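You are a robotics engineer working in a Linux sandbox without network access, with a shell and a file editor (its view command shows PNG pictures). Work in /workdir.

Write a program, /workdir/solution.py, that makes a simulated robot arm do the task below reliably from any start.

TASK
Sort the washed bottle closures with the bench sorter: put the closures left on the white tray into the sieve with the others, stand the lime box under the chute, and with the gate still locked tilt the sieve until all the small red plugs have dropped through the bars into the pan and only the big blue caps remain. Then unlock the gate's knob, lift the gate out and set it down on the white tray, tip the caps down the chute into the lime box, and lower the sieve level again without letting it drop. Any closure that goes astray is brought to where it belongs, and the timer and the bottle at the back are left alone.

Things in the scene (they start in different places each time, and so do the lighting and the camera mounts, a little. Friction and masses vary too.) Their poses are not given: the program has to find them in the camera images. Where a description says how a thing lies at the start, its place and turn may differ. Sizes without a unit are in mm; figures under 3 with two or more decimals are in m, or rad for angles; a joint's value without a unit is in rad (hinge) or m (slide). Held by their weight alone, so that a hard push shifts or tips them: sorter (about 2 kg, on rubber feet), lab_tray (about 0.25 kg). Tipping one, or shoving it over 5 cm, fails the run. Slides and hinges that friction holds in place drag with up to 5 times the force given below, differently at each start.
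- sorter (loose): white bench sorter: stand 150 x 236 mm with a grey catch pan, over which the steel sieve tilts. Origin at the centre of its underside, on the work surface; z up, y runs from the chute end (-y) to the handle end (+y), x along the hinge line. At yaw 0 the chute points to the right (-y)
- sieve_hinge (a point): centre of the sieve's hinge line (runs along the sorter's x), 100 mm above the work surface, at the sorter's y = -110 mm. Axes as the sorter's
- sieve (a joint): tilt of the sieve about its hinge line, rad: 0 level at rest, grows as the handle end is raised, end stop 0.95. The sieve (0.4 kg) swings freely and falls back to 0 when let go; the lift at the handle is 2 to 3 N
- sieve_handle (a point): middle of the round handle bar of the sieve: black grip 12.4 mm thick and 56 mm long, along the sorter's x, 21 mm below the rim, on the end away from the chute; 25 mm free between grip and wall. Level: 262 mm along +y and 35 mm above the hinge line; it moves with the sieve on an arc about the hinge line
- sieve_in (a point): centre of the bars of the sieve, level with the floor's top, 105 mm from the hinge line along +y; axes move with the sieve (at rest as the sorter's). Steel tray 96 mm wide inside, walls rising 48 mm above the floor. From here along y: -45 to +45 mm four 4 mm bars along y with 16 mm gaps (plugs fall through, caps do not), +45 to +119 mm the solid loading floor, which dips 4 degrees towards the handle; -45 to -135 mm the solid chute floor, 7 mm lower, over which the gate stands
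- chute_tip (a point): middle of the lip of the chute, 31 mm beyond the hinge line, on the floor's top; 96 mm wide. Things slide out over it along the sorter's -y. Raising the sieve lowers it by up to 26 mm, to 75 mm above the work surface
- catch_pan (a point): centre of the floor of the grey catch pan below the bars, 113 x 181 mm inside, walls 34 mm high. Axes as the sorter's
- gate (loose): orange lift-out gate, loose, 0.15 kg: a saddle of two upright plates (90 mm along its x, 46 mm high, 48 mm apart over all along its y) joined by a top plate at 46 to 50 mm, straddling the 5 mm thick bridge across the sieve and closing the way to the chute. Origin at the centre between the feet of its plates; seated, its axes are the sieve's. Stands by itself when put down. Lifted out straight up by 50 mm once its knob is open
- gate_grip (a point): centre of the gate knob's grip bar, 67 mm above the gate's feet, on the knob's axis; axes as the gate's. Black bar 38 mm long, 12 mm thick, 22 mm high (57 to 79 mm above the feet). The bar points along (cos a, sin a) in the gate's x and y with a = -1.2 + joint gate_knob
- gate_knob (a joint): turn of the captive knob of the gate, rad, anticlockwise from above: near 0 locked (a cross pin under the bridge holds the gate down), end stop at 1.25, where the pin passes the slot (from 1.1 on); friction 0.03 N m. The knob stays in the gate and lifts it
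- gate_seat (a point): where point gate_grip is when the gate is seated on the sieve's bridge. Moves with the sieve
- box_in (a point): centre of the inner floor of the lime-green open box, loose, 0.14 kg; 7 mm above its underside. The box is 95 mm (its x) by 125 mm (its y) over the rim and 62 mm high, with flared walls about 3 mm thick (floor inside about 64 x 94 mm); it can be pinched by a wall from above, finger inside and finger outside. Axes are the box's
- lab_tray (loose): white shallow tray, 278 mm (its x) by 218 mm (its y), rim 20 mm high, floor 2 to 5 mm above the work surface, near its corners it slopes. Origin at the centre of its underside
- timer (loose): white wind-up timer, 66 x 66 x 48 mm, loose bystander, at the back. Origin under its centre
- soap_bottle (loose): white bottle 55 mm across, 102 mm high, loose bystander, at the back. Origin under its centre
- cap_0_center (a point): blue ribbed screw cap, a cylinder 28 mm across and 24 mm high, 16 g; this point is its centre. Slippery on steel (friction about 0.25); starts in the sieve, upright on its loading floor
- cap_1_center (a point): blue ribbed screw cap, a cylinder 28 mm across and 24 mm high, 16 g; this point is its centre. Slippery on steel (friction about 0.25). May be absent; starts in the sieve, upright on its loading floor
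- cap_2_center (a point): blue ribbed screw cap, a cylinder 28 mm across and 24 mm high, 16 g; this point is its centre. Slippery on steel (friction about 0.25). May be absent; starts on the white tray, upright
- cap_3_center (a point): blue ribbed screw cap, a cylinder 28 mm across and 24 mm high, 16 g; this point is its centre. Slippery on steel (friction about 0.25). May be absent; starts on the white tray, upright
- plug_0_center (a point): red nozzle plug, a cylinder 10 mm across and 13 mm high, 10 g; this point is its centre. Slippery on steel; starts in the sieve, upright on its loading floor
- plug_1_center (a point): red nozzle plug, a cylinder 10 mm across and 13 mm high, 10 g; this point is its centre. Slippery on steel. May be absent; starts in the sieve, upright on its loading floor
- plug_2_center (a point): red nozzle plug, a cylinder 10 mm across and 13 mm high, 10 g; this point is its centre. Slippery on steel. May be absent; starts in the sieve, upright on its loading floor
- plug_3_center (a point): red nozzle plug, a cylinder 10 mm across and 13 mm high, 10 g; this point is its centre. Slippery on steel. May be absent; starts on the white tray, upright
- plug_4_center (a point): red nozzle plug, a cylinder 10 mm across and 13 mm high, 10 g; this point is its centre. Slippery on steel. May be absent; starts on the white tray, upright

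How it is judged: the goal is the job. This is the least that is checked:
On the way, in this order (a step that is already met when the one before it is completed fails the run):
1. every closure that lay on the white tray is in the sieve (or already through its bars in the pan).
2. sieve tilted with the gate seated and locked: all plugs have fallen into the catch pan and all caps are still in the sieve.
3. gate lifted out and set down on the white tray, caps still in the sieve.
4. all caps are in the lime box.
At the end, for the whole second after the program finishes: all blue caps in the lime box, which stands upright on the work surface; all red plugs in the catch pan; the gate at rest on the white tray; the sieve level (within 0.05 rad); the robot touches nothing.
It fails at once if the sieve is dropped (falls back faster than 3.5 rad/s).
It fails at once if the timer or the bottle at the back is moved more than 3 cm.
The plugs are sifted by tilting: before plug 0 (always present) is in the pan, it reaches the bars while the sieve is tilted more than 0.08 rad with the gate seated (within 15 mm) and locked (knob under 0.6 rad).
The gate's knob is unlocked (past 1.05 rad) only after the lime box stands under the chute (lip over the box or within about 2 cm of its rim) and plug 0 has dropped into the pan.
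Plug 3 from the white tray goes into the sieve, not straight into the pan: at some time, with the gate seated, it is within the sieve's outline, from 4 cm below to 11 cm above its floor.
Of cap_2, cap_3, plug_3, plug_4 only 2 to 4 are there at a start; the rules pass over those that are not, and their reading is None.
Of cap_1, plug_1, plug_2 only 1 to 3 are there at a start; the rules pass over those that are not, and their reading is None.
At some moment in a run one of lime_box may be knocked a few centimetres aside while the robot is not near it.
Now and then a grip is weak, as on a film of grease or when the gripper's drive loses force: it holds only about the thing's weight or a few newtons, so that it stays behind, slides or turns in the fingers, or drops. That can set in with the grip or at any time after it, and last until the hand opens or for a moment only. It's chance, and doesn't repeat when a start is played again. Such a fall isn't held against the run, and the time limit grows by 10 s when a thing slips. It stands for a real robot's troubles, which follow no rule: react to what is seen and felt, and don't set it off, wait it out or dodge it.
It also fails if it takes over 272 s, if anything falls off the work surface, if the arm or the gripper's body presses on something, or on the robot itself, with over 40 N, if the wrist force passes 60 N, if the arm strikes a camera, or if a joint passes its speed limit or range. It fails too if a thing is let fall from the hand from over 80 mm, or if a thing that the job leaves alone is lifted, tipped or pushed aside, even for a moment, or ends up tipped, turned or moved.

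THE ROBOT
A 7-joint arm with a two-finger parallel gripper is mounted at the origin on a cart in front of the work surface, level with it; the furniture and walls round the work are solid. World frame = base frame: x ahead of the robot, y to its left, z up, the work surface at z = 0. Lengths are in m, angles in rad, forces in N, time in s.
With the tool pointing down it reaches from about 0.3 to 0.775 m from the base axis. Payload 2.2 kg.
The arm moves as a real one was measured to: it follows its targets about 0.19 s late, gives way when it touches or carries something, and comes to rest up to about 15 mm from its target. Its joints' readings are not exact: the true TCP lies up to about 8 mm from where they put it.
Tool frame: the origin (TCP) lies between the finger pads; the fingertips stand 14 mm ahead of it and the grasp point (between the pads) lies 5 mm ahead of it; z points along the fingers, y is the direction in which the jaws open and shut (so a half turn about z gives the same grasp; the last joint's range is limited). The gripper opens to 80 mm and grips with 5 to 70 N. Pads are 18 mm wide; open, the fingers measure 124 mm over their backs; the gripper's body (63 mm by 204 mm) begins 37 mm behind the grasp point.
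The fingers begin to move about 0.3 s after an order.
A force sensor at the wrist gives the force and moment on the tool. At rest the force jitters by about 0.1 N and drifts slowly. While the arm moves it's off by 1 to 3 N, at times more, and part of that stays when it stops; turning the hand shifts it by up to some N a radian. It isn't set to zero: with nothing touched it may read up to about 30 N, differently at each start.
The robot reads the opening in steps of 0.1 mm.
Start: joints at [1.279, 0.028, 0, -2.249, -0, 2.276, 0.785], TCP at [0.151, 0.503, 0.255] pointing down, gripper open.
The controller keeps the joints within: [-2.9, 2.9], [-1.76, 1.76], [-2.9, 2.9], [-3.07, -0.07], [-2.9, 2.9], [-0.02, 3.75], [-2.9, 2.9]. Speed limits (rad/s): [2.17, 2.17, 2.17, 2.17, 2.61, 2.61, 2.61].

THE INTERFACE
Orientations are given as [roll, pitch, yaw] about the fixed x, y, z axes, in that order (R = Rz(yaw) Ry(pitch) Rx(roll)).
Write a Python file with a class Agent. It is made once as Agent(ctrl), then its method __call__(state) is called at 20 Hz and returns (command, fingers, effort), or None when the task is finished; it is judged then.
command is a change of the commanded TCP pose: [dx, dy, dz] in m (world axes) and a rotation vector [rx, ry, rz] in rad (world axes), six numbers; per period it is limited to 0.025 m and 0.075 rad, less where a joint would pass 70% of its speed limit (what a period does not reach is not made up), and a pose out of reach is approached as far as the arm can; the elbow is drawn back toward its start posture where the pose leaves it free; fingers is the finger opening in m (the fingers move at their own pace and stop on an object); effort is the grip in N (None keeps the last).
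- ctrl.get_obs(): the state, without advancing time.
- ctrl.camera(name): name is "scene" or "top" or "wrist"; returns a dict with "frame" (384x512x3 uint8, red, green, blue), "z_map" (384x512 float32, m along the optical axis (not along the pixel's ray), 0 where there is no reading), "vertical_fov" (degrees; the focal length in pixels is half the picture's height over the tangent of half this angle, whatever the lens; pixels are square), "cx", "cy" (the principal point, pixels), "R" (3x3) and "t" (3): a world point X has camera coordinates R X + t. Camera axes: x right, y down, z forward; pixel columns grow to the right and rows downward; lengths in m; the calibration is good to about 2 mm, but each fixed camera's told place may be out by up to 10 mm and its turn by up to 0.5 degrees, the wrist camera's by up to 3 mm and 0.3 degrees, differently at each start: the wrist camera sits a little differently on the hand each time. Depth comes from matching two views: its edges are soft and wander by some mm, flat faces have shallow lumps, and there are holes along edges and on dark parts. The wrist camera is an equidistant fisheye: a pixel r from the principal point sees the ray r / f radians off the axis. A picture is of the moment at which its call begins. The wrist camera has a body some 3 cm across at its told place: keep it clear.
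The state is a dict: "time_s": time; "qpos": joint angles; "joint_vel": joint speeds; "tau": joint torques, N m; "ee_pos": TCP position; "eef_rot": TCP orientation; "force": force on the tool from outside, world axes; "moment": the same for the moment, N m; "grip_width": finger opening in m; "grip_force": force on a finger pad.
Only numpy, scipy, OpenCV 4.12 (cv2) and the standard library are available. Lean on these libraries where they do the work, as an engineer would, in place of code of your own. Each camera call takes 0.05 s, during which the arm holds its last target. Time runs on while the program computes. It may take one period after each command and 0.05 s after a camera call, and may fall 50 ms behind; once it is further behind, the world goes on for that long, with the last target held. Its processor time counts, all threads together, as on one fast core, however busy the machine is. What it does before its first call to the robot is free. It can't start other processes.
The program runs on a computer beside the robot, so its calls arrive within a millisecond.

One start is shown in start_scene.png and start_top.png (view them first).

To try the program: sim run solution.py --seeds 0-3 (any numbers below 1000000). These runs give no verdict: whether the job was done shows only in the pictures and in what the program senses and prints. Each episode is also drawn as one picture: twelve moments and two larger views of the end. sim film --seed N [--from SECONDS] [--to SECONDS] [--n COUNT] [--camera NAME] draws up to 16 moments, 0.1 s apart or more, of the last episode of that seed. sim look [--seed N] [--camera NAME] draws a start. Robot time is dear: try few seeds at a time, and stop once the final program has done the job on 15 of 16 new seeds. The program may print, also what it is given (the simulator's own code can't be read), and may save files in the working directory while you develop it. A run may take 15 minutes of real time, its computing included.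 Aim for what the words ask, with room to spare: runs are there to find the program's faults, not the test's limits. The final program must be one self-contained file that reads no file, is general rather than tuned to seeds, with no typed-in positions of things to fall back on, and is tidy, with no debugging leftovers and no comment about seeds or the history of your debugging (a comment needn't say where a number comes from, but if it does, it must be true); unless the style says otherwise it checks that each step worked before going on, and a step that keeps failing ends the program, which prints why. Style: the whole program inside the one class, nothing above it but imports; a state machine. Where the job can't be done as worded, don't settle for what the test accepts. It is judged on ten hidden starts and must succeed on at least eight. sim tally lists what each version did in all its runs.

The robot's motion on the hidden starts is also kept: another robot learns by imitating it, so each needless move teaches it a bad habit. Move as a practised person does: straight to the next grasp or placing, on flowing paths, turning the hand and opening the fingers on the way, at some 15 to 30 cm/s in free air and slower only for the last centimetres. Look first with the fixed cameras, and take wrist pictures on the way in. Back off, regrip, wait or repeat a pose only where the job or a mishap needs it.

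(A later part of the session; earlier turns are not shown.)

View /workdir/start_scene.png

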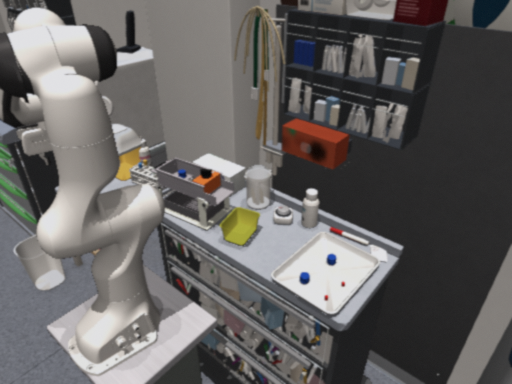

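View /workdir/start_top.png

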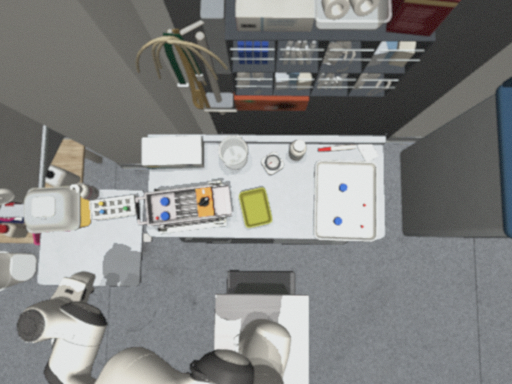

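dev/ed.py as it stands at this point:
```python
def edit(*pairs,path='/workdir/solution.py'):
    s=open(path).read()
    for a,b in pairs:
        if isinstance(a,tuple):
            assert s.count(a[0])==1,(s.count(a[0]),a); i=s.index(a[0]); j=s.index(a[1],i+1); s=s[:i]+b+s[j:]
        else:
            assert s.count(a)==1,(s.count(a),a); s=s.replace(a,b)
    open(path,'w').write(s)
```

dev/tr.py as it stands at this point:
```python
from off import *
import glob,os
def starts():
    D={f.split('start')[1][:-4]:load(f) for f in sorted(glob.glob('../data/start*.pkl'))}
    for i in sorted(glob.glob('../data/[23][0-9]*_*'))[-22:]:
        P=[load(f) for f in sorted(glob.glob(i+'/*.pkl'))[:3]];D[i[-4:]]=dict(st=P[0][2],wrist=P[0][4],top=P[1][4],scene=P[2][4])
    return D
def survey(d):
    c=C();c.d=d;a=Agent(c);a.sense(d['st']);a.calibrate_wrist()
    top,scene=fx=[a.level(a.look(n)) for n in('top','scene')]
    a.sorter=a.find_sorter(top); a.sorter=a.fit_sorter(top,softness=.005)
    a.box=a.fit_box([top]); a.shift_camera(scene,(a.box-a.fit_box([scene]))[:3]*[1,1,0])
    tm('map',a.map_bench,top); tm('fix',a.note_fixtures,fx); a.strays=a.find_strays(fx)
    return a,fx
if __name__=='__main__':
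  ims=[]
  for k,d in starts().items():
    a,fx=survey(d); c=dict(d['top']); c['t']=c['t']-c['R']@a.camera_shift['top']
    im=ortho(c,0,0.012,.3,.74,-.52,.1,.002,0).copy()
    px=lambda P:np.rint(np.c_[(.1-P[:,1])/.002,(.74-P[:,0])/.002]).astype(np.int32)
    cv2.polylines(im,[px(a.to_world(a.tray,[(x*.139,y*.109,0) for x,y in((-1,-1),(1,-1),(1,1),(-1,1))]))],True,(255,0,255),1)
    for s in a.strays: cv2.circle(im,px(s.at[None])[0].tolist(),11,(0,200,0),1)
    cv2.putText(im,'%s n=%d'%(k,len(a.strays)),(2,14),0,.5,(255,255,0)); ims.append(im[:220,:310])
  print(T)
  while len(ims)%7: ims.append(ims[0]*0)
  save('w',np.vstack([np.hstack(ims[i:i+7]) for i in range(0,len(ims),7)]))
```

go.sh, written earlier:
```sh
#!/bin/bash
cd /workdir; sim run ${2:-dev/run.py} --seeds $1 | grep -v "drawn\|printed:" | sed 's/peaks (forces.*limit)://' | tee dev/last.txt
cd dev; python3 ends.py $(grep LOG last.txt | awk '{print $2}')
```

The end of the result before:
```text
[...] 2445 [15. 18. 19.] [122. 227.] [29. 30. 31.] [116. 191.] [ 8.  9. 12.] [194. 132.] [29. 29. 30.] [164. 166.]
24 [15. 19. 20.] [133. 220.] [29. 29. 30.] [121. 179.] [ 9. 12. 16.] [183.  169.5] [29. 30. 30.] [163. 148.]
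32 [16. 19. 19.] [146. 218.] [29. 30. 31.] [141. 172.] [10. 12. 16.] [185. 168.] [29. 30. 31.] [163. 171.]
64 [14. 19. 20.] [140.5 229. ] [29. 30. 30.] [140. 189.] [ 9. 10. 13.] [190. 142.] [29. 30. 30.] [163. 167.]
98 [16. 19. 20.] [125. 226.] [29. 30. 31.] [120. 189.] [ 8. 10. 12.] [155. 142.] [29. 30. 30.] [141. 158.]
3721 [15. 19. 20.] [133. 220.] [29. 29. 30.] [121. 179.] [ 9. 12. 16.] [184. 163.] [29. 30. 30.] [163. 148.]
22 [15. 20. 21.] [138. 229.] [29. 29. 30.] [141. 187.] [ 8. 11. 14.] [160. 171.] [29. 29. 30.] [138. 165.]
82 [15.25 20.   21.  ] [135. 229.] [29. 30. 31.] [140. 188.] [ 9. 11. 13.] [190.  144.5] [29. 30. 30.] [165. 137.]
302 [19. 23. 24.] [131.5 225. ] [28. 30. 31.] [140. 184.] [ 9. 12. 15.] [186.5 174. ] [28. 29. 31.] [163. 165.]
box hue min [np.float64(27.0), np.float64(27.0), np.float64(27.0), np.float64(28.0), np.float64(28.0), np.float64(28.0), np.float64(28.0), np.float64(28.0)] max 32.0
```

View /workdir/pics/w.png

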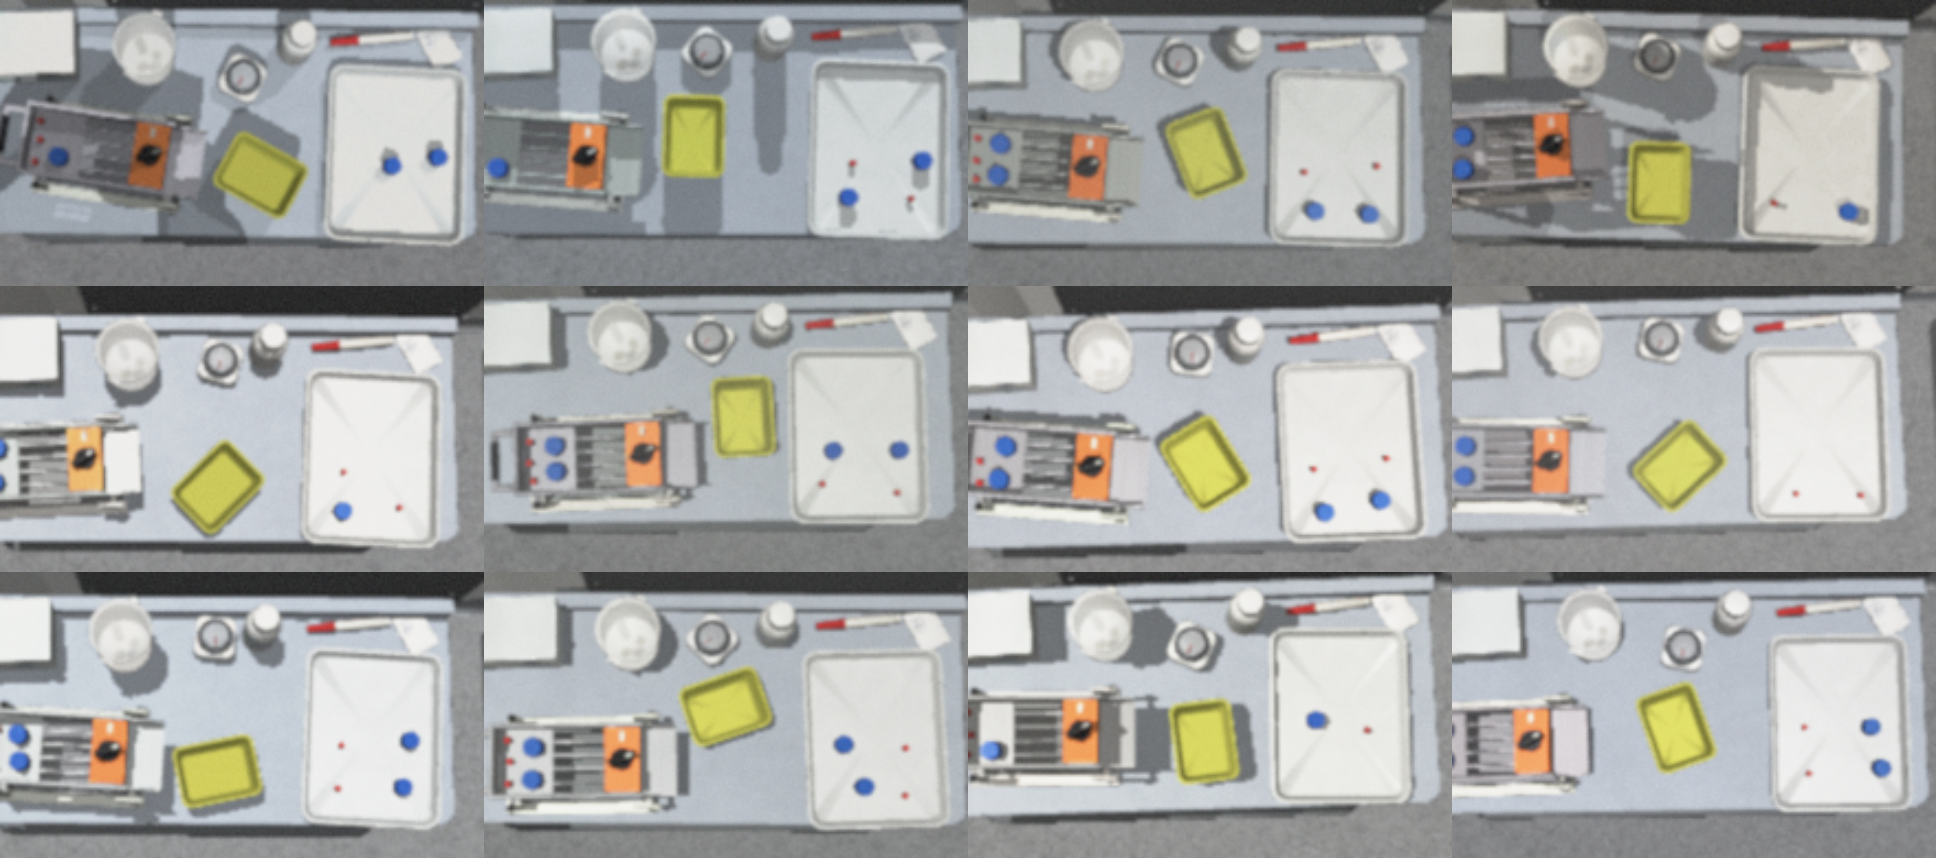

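```bash
cd /workdir; md5sum solution.py; ls data/start* | wc -l; sed -n '/def find_sorter/,/def fit_sorter/p' solution.py; sed -n '/    def look/,/def cloud/p' solution.py | tail -14
```

```text
11333e1dac9a029338a37a485e1502a1  solution.py
91
    def find_sorter(self, view):
        """Start from the orange gate and try the sieve on either side of it."""
        gate = self.cloud(view, view.orange)
        gate = gate[abs(gate[:, 2] - self.SEATED_GATE[0, 5]) < 0.02]
        if len(gate) < 30:
            raise self.Mishap("the sorter's gate is not in sight")
        gate = gate[np.linalg.norm(gate - np.median(gate, 0), axis=1) < 0.07]
        centre, size, angle = cv2.minAreaRect(gate[:, :2].astype(np.float32))
        yaw = (np.radians(angle + 90 * (size[0] < size[1])) + np.pi / 2) % np.pi - np.pi / 2
        points = self.cloud(view)
        points = points[(np.linalg.norm(points[:, :2] - centre, axis=1) < 0.24) & (points[:, 2] > 0.09)]
        points = self.thin(points, 400)
        frames = [np.r_[self.to_world([*centre, 0, a], -self.KNOB)[:2], 0, a]
                  for a in yaw + np.r_[-0.2:0.21:0.04, np.pi + np.r_[-0.2:0.21:0.04]]]
        misfits = [self.face_distance(self.to_local(f, points), self.sieve_faces(f, view.eye)) for f in frames]
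        return frames[np.minimum(misfits, 0.012).sum(1).argmin()]

    def fit_sorter(self, view, around=None, softness=0.0015):
        lens = self.lenses[name]
        xyz = cv2.transform(lens * depth[..., None], np.c_[rotation.T, eye])
        hue, saturation, value = cv2.split(cv2.cvtColor(shot["frame"], cv2.COLOR_RGB2HSV))
        vivid = (saturation > (110 if name == "wrist" else 60)) & (value > 35)
        orange = vivid & (hue >= 7) & (hue <= 19) & (saturation > 110)
        red = vivid & ((hue <= 4) | (hue >= 172))
        return SimpleNamespace(
            name=name, eye=eye, xyz=xyz, valid=depth > 0, focal=focal, lens=lens, rotation=rotation,
            rgb=shot["frame"], orange=orange,
            lime=vivid & (hue >= 25) & (hue <= 40) & (saturation > 90),
            cap=vivid & (hue >= 102) & (hue <= 122) & (saturation > 130),
            plug=red & ~cv2.dilate(orange.astype(np.uint8), np.ones((3, 3))).astype(bool))

    def cloud(self, view, mask=True, step=1):
```

```bash
cd /workdir/dev; python3 - <<'E'
from ed import edit
edit(
("(hue >= 7) & (hue <= 19) & (saturation > 110)","(hue >= 7) & (hue <= 25) & (saturation > 100)"),
("(hue >= 25) & (hue <= 40)","(hue >= 26) & (hue <= 40)"),
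(("    def find_sorter","    def fit_sorter"),'''    def find_sorter(self, view):
        """Try the sieve on either side of each patch that may be the gate, which glare can turn yellow."""
        mask = (view.orange | view.lime) & view.valid & (abs(view.xyz[..., 2] - self.SEATED_GATE[0, 5]) < 0.02)
        count, patches = cv2.connectedComponents(cv2.dilate(mask.astype(np.uint8), np.ones((9, 9))))
        tall = self.cloud(view, view.xyz[..., 2] > 0.09)
        best, least = None, 0.007
        for patch in range(1, count):
            gate = self.cloud(view, mask & (patches == patch))
            if len(gate) < 100:
                continue
            centre, size, angle = cv2.minAreaRect(gate[:, :2].astype(np.float32))
            yaw = (np.radians(angle + 90 * (size[0] < size[1])) + np.pi / 2) % np.pi - np.pi / 2
            for turned in yaw + np.r_[-0.2:0.21:0.04, np.pi + np.r_[-0.2:0.21:0.04]]:
                frame = np.r_[self.to_world([*centre, 0, turned], -self.KNOB)[:2], 0, turned]
                points = self.to_local(frame, tall)
                points = points[(abs(points[:, :2] - [0, 0.1]) < [0.08, 0.17]).all(1)]
                if np.ptp(points[:, 1]) < 0.24:
                    continue
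                gaps = self.face_distance(self.thin(points, 400), self.sieve_faces(frame, view.eye))
                misfit = np.minimum(gaps, 0.012).mean()
                if misfit < least:
                    best, least = frame, misfit
        if best is None:
            raise self.Mishap("the sorter is not in sight")
        return best

'''))
E
cat > fs.py <<'E'
from tr import *
import re,inspect,textwrap,solution
src=textwrap.dedent(inspect.getsource(Agent.find_sorter)).replace("if misfit < least:","LOG.append((misfit,frame))\n            if misfit < least:")
LOG=[];ns=dict(vars(solution),LOG=LOG);exec(src,ns);Agent.find_sorter=ns['find_sorter']
R=[];ims=[]
for k,d in starts().items():
    LOG.clear()
    try: a,fx=survey(d)
    except Agent.Mishap as e: print(k,e,sorted(m for m,_ in LOG)[:2]); continue
    m,f=min(LOG,key=lambda x:x[0]); wrong=[x for x,g in LOG if np.linalg.norm(g[:2]-f[:2])>.03]
    R.append((m*1e3,min(wrong,default=.012)*1e3,*a.sorter,np.linalg.norm(f[:2]-a.sorter[:2])*1e3,abs(f[3]-a.sorter[3]),*a.tray[[0,1,3]],len(a.strays)))
    a.note_load(fx[0]); n=len(a.strays); st=list(a.strays)
    try:
        for s in sorted(a.strays,key=lambda c:c.kind):
            r=a.plan_release(s.kind); g,o,_=a.plan_closure_grasp(s,r[3]); a.loaded.append((s.kind,a.pose_in(a.sorter,r)[:2]))
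            if np.hypot(*g[4:])>.4: print(k,'steep lean')
        if not a.box_catches(a.plan_box_move().goal): print(k,'two moves')
    except a.Mishap as e: print(k,'MISHAP',e)
    if k.isdigit() and (43<=int(k)<100 or k in('301','302')):
        c=dict(d['top']); c['t']=c['t']-c['R']@a.camera_shift['top']
        im=ortho(c,0,0.012,.3,.74,-.48,.14,.002,0).copy()
        px=lambda P:np.rint(np.c_[(.14-P[:,1])/.002,(.74-P[:,0])/.002]).astype(np.int32)
        for fr,hx,hy in((a.tray,.139,.109),(a.box,.04,.055)): cv2.polylines(im,[px(a.to_world(fr,[(x*hx,y*hy,0) for x,y in((-1,-1),(1,-1),(1,1),(-1,1))]))],True,(255,0,255),1)
        for s in st: cv2.circle(im,px(s.at[None])[0].tolist(),11,(0,200,0),1)
        cv2.putText(im,'%s n=%d'%(k,n),(2,14),0,.5,(255,255,0)); ims.append(im[:220,:310])
R=np.array(R);print(len(R),'\nmisfit wrong x y z yaw dpos dyaw trayx trayy trayyaw n\n',R.min(0),'\n',R.max(0))
t=time.process_time();a.find_sorter(fx[0]);print(time.process_time()-t)
while len(ims)%7: ims.append(ims[0]*0)
save('w',np.vstack([np.hstack(ims[i:i+7]) for i in range(0,len(ims),7)]))
E
OPENBLAS_NUM_THREADS=1 python3 fs.py
```

View /workdir/pics/w.png

```text
34 two moves
3715 two moves
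3849 two moves
113 
misfit wrong x y z yaw dpos dyaw trayx trayy trayyaw n
 [ 3.6862  6.0175  0.4192 -0.0095 -0.0041 -0.1536  0.2433  0.0003  0.453  -0.307  -0.0524  2.    ] 
 [ 5.5095 12.      0.4954  0.1539  0.0044  0.1487  5.9882  0.0618  0.505  -0.263   0.0524  4.    ]
0.05136842999999658
```

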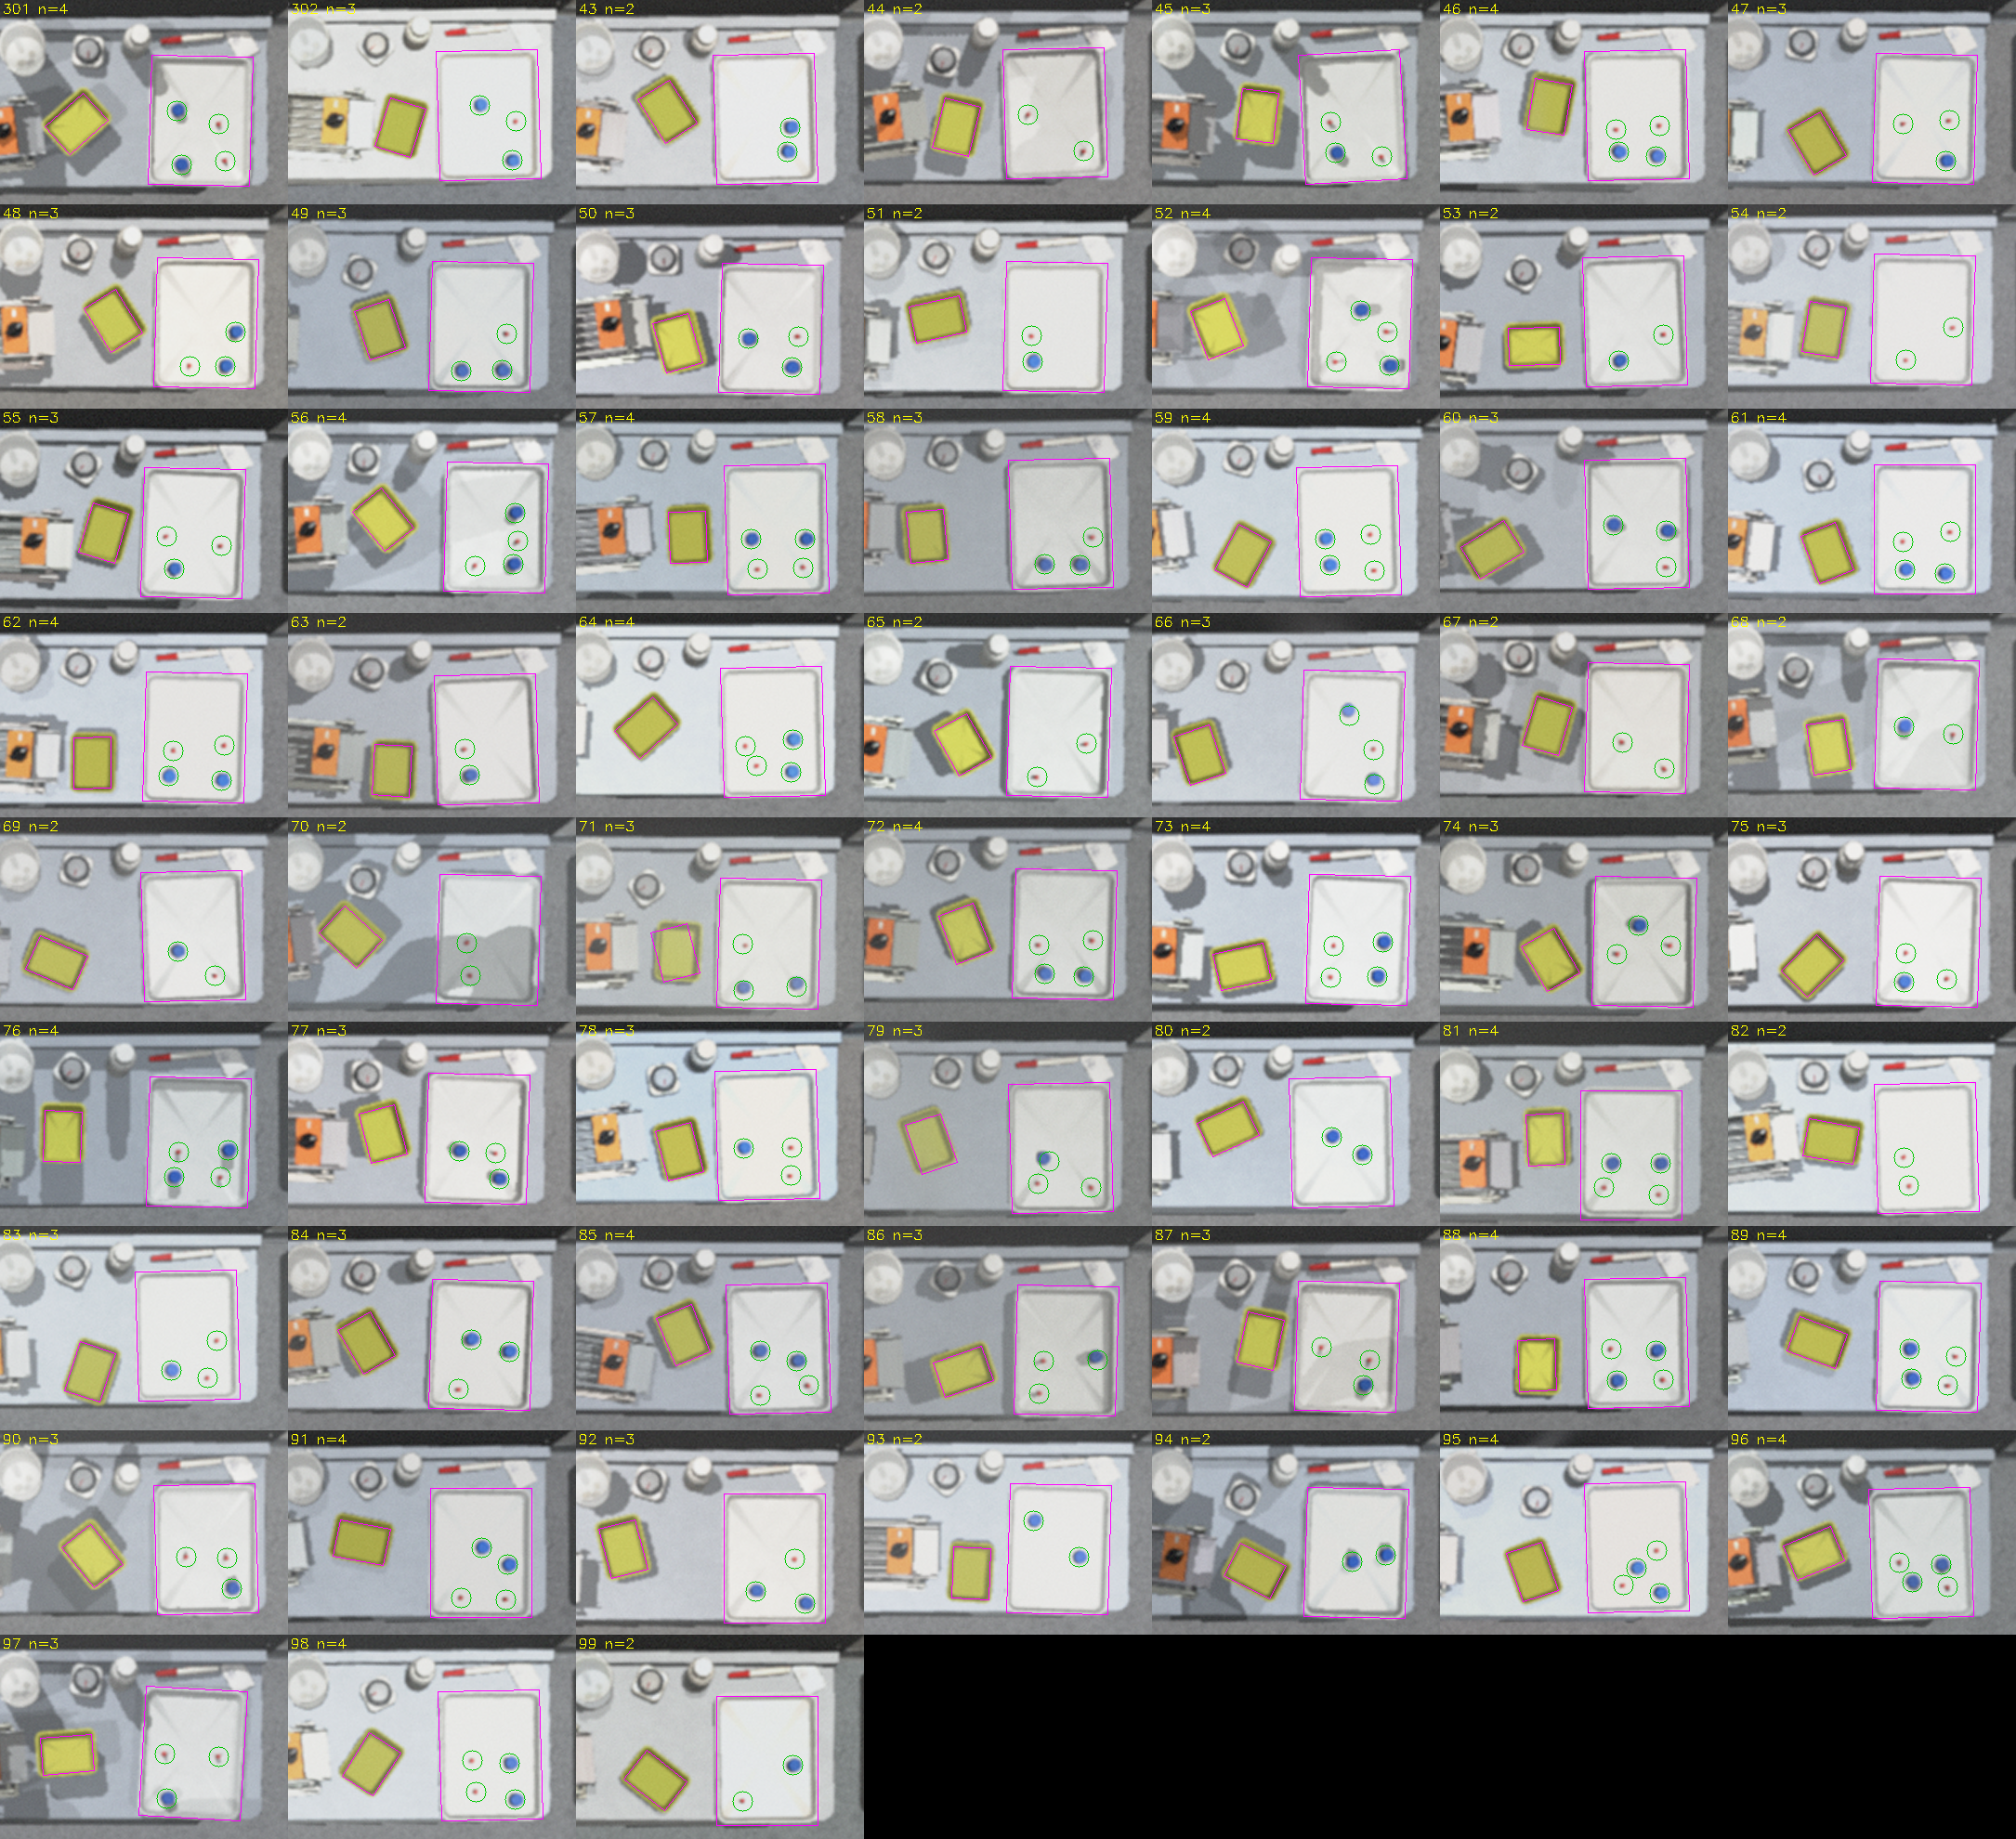

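```bash
cd /workdir/dev; cat > sat.py <<'E'
from tr import *
import inspect,textwrap,solution
src=textwrap.dedent(inspect.getsource(Agent.find_sorter)).replace("if misfit < least:","LOG.append((misfit,frame))\n            if misfit < least:")
LOG=[];ns=dict(vars(solution),LOG=LOG);exec(src,ns);Agent.find_sorter=ns['find_sorter']
M=[];S={'cap':[],'plug':[]};B=[];BG=[]
for k,d in starts().items():
    LOG.clear(); a,fx=survey(d)
    m,f=min(LOG,key=lambda x:x[0]); w=min([(x,tuple(g.round(2))) for x,g in LOG if np.linalg.norm(g[:2]-f[:2])>.03],default=(.012,0)); M.append((round((w[0]-m)*1e3,1),k,w[1]))
    hs=[cv2.cvtColor(v.rgb,cv2.COLOR_RGB2HSV) for v in fx]
    for s in a.strays:
        r=[]
        for v,h in zip(fx,hs):
            near=np.linalg.norm(v.xyz[...,:2]-s.at[:2],axis=2)<.025; near&=v.xyz[...,2]<.04
            hue=(h[...,0]>=102)&(h[...,0]<=122) if s.kind=='cap' else (h[...,0]<=4)|(h[...,0]>=172)
            x=np.sort(h[near&hue][:,1])[::-1]; r+=[int((near&getattr(v,s.kind)).sum()),int(x[min(len(x)-1,30 if s.kind=='cap' else 2)]) if len(x) else 0]
        S[s.kind].append((r[0]+r[2],k,r))
    h=hs[0];v=fx[0]; bx=h[(h[...,0]>=26)&(h[...,0]<=40)&(np.linalg.norm(v.xyz[...,:2]-a.box[:2],axis=2)<.07)&(v.xyz[...,2]>.03)][:,1]
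    B.append((int(np.median(bx)),k,round(float(np.sin(2*(a.box[3]-a.fit_box([fx[1]])[3]))/2),2)))
    for v,h in zip(fx,hs):
        b=v.valid&(abs(v.xyz[...,2])<.005)&~a.fixtures[tuple(np.moveaxis(a.cells(v.xyz),-1,0))]&~cv2.dilate(v.cap.astype(np.uint8),np.ones((9,9))).astype(bool)&(h[...,0]>=102)&(h[...,0]<=122)&(h[...,2]>35)
        if b.any(): BG.append(int(np.percentile(h[b][:,1],99.9)))
print('sorter margin',sorted(M)[:4]);[print(n,sorted(S[n])[:6]) for n in S];print('box sat',sorted(B)[:6],'yaw diff',sorted(B,key=lambda b:-abs(b[2]))[:6]);print('bench blue sat',sorted(BG)[-6:])
E
OPENBLAS_NUM_THREADS=1 python3 sat.py | sed 's/np.float64//g'
```

```text
sorter margin [((1.7), '82', ((0.47), (0.12), (0.0), (3.39))), ((2.0), '5', ((0.47), (0.23), (0.0), (3.34))), ((2.1), '64', ((0.48), (0.23), (0.0), (3.35))), ((2.2), '50', ((0.46), (0.11), (0.0), (3.42)))]
cap [(48, '92', [25, 117, 23, 116]), (50, '85', [18, 111, 32, 134]), (57, '85', [22, 121, 35, 141]), (58, '301', [32, 140, 26, 123]), (58, '81', [20, 99, 38, 145]), (60, '66', [0, 100, 60, 198])]
plug [(10, '38', [4, 77, 6, 113]), (11, '71', [1, 54, 10, 130]), (12, '2', [3, 67, 9, 124]), (12, '3721', [4, 88, 8, 127]), (12, '92', [7, 88, 5, 89]), (12, '98', [4, 79, 8, 120])]
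box sat [(7, '41', -0.01), (7, '60', 0.06), (7, '69', -0.03), (8, '4', -0.01), (8, '66', 0.04), (71, '71', 0.3)] yaw diff [(71, '71', 0.3), (137, '28', -0.07), (99, '24', -0.06), (113, '26', 0.06), (136, '55', -0.06), (7, '60', 0.06)]
bench blue sat [37, 38, 38, 40, 41, 51]
```

```bash
cd /workdir/dev; cat > cnt.py <<'E'
from tr import *
out={}
for k,d in starts().items():
    a,fx=survey(d); out[k]=sorted(s.kind for s in a.strays)
    sizes=[]
pickle.dump(out,open(sys.argv[1],'wb'))
E
OPENBLAS_NUM_THREADS=1 python3 cnt.py c0.pkl; python3 - <<'E'
from ed import edit
edit(("""            rgb=shot["frame"], orange=orange,
            lime=vivid & (hue >= 26) & (hue <= 40) & (saturation > 90),
""","""            rgb=shot["frame"], orange=orange, lime=vivid & (hue >= 26) & (hue <= 40),
"""),
("(hue <= 122) & (saturation > 130)","""(hue <= 122) & (saturation > (130 if name == "wrist" else 105))"""))
E
OPENBLAS_NUM_THREADS=1 python3 cnt.py c1.pkl; python3 -c "
import pickle;a,b=[pickle.load(open(f,'rb')) for f in('c0.pkl','c1.pkl')];print('changed',[(k,a[k],b[k]) for k in a if a[k]!=b[k]])"; OPENBLAS_NUM_THREADS=1 python3 sat.py | sed 's/np.float64//g' | grep -v "^plug"; ./go.sh 301,302,71,66
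```

View /workdir/pics/e.png

```text
changed []
sorter margin [((1.7), '82', ((0.47), (0.12), (0.0), (3.39))), ((2.0), '5', ((0.47), (0.23), (0.0), (3.34))), ((2.1), '64', ((0.48), (0.23), (0.0), (3.35))), ((2.2), '50', ((0.46), (0.11), (0.0), (3.42)))]
cap [(72, '92', [36, 117, 36, 116]), (76, '301', [39, 140, 37, 123]), (78, '85', [32, 111, 46, 134]), (79, '71', [0, 77, 79, 198]), (82, '55', [38, 143, 44, 128]), (83, '31', [42, 142, 41, 134])]
box sat [(7, '41', 0.02), (7, '60', 0.04), (7, '69', -0.02), (8, '4', 0.02), (72, '71', 0.01), (76, '79', -0.08)] yaw diff [(76, '79', -0.08), (135, '88', 0.08), (112, '2097', 0.08), (112, '3156', 0.08), (116, '70', -0.07), (137, '0', -0.06)]
bench blue sat [37, 38, 38, 40, 41, 51]
seed 301: ran (187.42 s, 0.12 s of it while the program computed)
   {'wrist_N': 13.37, 'joint_speed': 0.57}
    LOG 34638_4859
    9.5 s, place_closure: the hand does not get there
    61.0 s: still in the sieve: plug
    75.3 s: still in the sieve: plug
    91.5 s: still in the sieve: plug
    107.9 s: still in the sieve: plug
    124.3 s: still in the sieve: plug
    140.8 s: still in the sieve: plug
    140.8 s: the box is not under the chute and is fetched again
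    144.1 s, place_box: the grip on the box is weak
    163.3 s: still in the sieve: plug
    163.3 s: the box is not under the chute and is fetched again
    185.6 s: still in the sieve: plug
    Stopped: grip_handle has been repeated without getting the job done.
    survey@0.0 pick_closure@2.6 place_closure@6.1 recover@9.5 place_closure@10.3 pick_closure@13.2 place_closure@17.2 pick_closure@21.5 place_closure@25.8 pick_closure@30.5 place_closure@35.0 grip_box@39.7 place_box@43.4 grip_handle@46.3 sift@50.1 lower_sieve@57.0 inspect_sieve@59.8 grip_handle@61.0 sift@63.9 lower_sieve@71.2 inspect_sieve@74.1 grip_handle@75.3 sift@78.2 lower_sieve@85.8 inspect_sieve@90.3 grip_handle@91.5 sift@94.4 lower_sieve@102.2 inspect_sieve@106.7 grip_handle@107.9 sift@110.8 lower_sieve@118.6 inspect_sieve@123.1 grip_handle@124.3 sift@127.2 lower_sieve@135.0 inspect_sieve@139.6 grip_box@140.8 place_box@143.8 recover@144.1 grip_handle@147.7 sift@151.4 lower_sieve@159.2 inspect_sieve@162.1 grip_box@163.3 place_box@166.3 grip_handle@169.9 sift@173.8 lower_sieve@181.6 inspect_sieve@184.4 give_up@185.6
seed 302: ran (63.58 s, 0.12 s of it while the program computed)
   {'wrist_N': 6.08, 'joint_speed': 0.56}
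    LOG 34638_4860
    Done: the sieve is empty and level, the gate is on the tray, and no closure is seen astray.
    survey@0.0 pick_closure@2.9 place_closure@6.0 pick_closure@10.1 place_closure@14.1 pick_closure@18.4 place_closure@22.5 grip_box@26.9 place_box@30.5 grip_handle@33.1 sift@36.9 lower_sieve@39.7 inspect_sieve@42.0 grip_gate@43.2 unlock@45.6 lift_gate@47.2 set_gate_down@48.2 grip_handle@51.4 pour@55.6 lower_sieve@58.3 inspect_sieve@60.5 finish@61.4
seed 71: ran (63.88 s, 0.12 s of it while the program computed)
   {'wrist_N': 8.65, 'joint_speed': 0.48}
    LOG 34638_4861
    Done: the sieve is empty and level, the gate is on the tray, and no closure is seen astray.
    survey@0.0 pick_closure@2.7 place_closure@5.8 pick_closure@10.0 place_closure@14.7 pick_closure@19.1 place_closure@22.9 grip_box@27.1 place_box@30.8 grip_handle@33.4 sift@37.2 lower_sieve@40.0 inspect_sieve@42.4 grip_gate@43.6 unlock@46.0 lift_gate@47.5 set_gate_down@48.5 grip_handle@51.6 pour@55.9 lower_sieve@58.6 inspect_sieve@60.8 finish@61.7
seed 66: ran (68.72 s, 0.12 s of it while the program computed)
   {'wrist_N': 7.5, 'joint_speed': 0.51}
    LOG 34638_4863
    Done: the sieve is empty and level, the gate is on the tray, and no closure is seen astray.
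    survey@0.0 pick_closure@2.6 place_closure@7.6 pick_closure@12.1 place_closure@16.8 pick_closure@21.5 place_closure@26.1 grip_box@31.0 place_box@34.6 grip_handle@37.3 sift@41.3 lower_sieve@44.1 inspect_sieve@46.4 grip_gate@47.6 unlock@50.0 lift_gate@51.4 set_gate_down@52.4 grip_handle@55.9 pour@60.7 lower_sieve@63.4 inspect_sieve@65.6 finish@66.5
4 run
```

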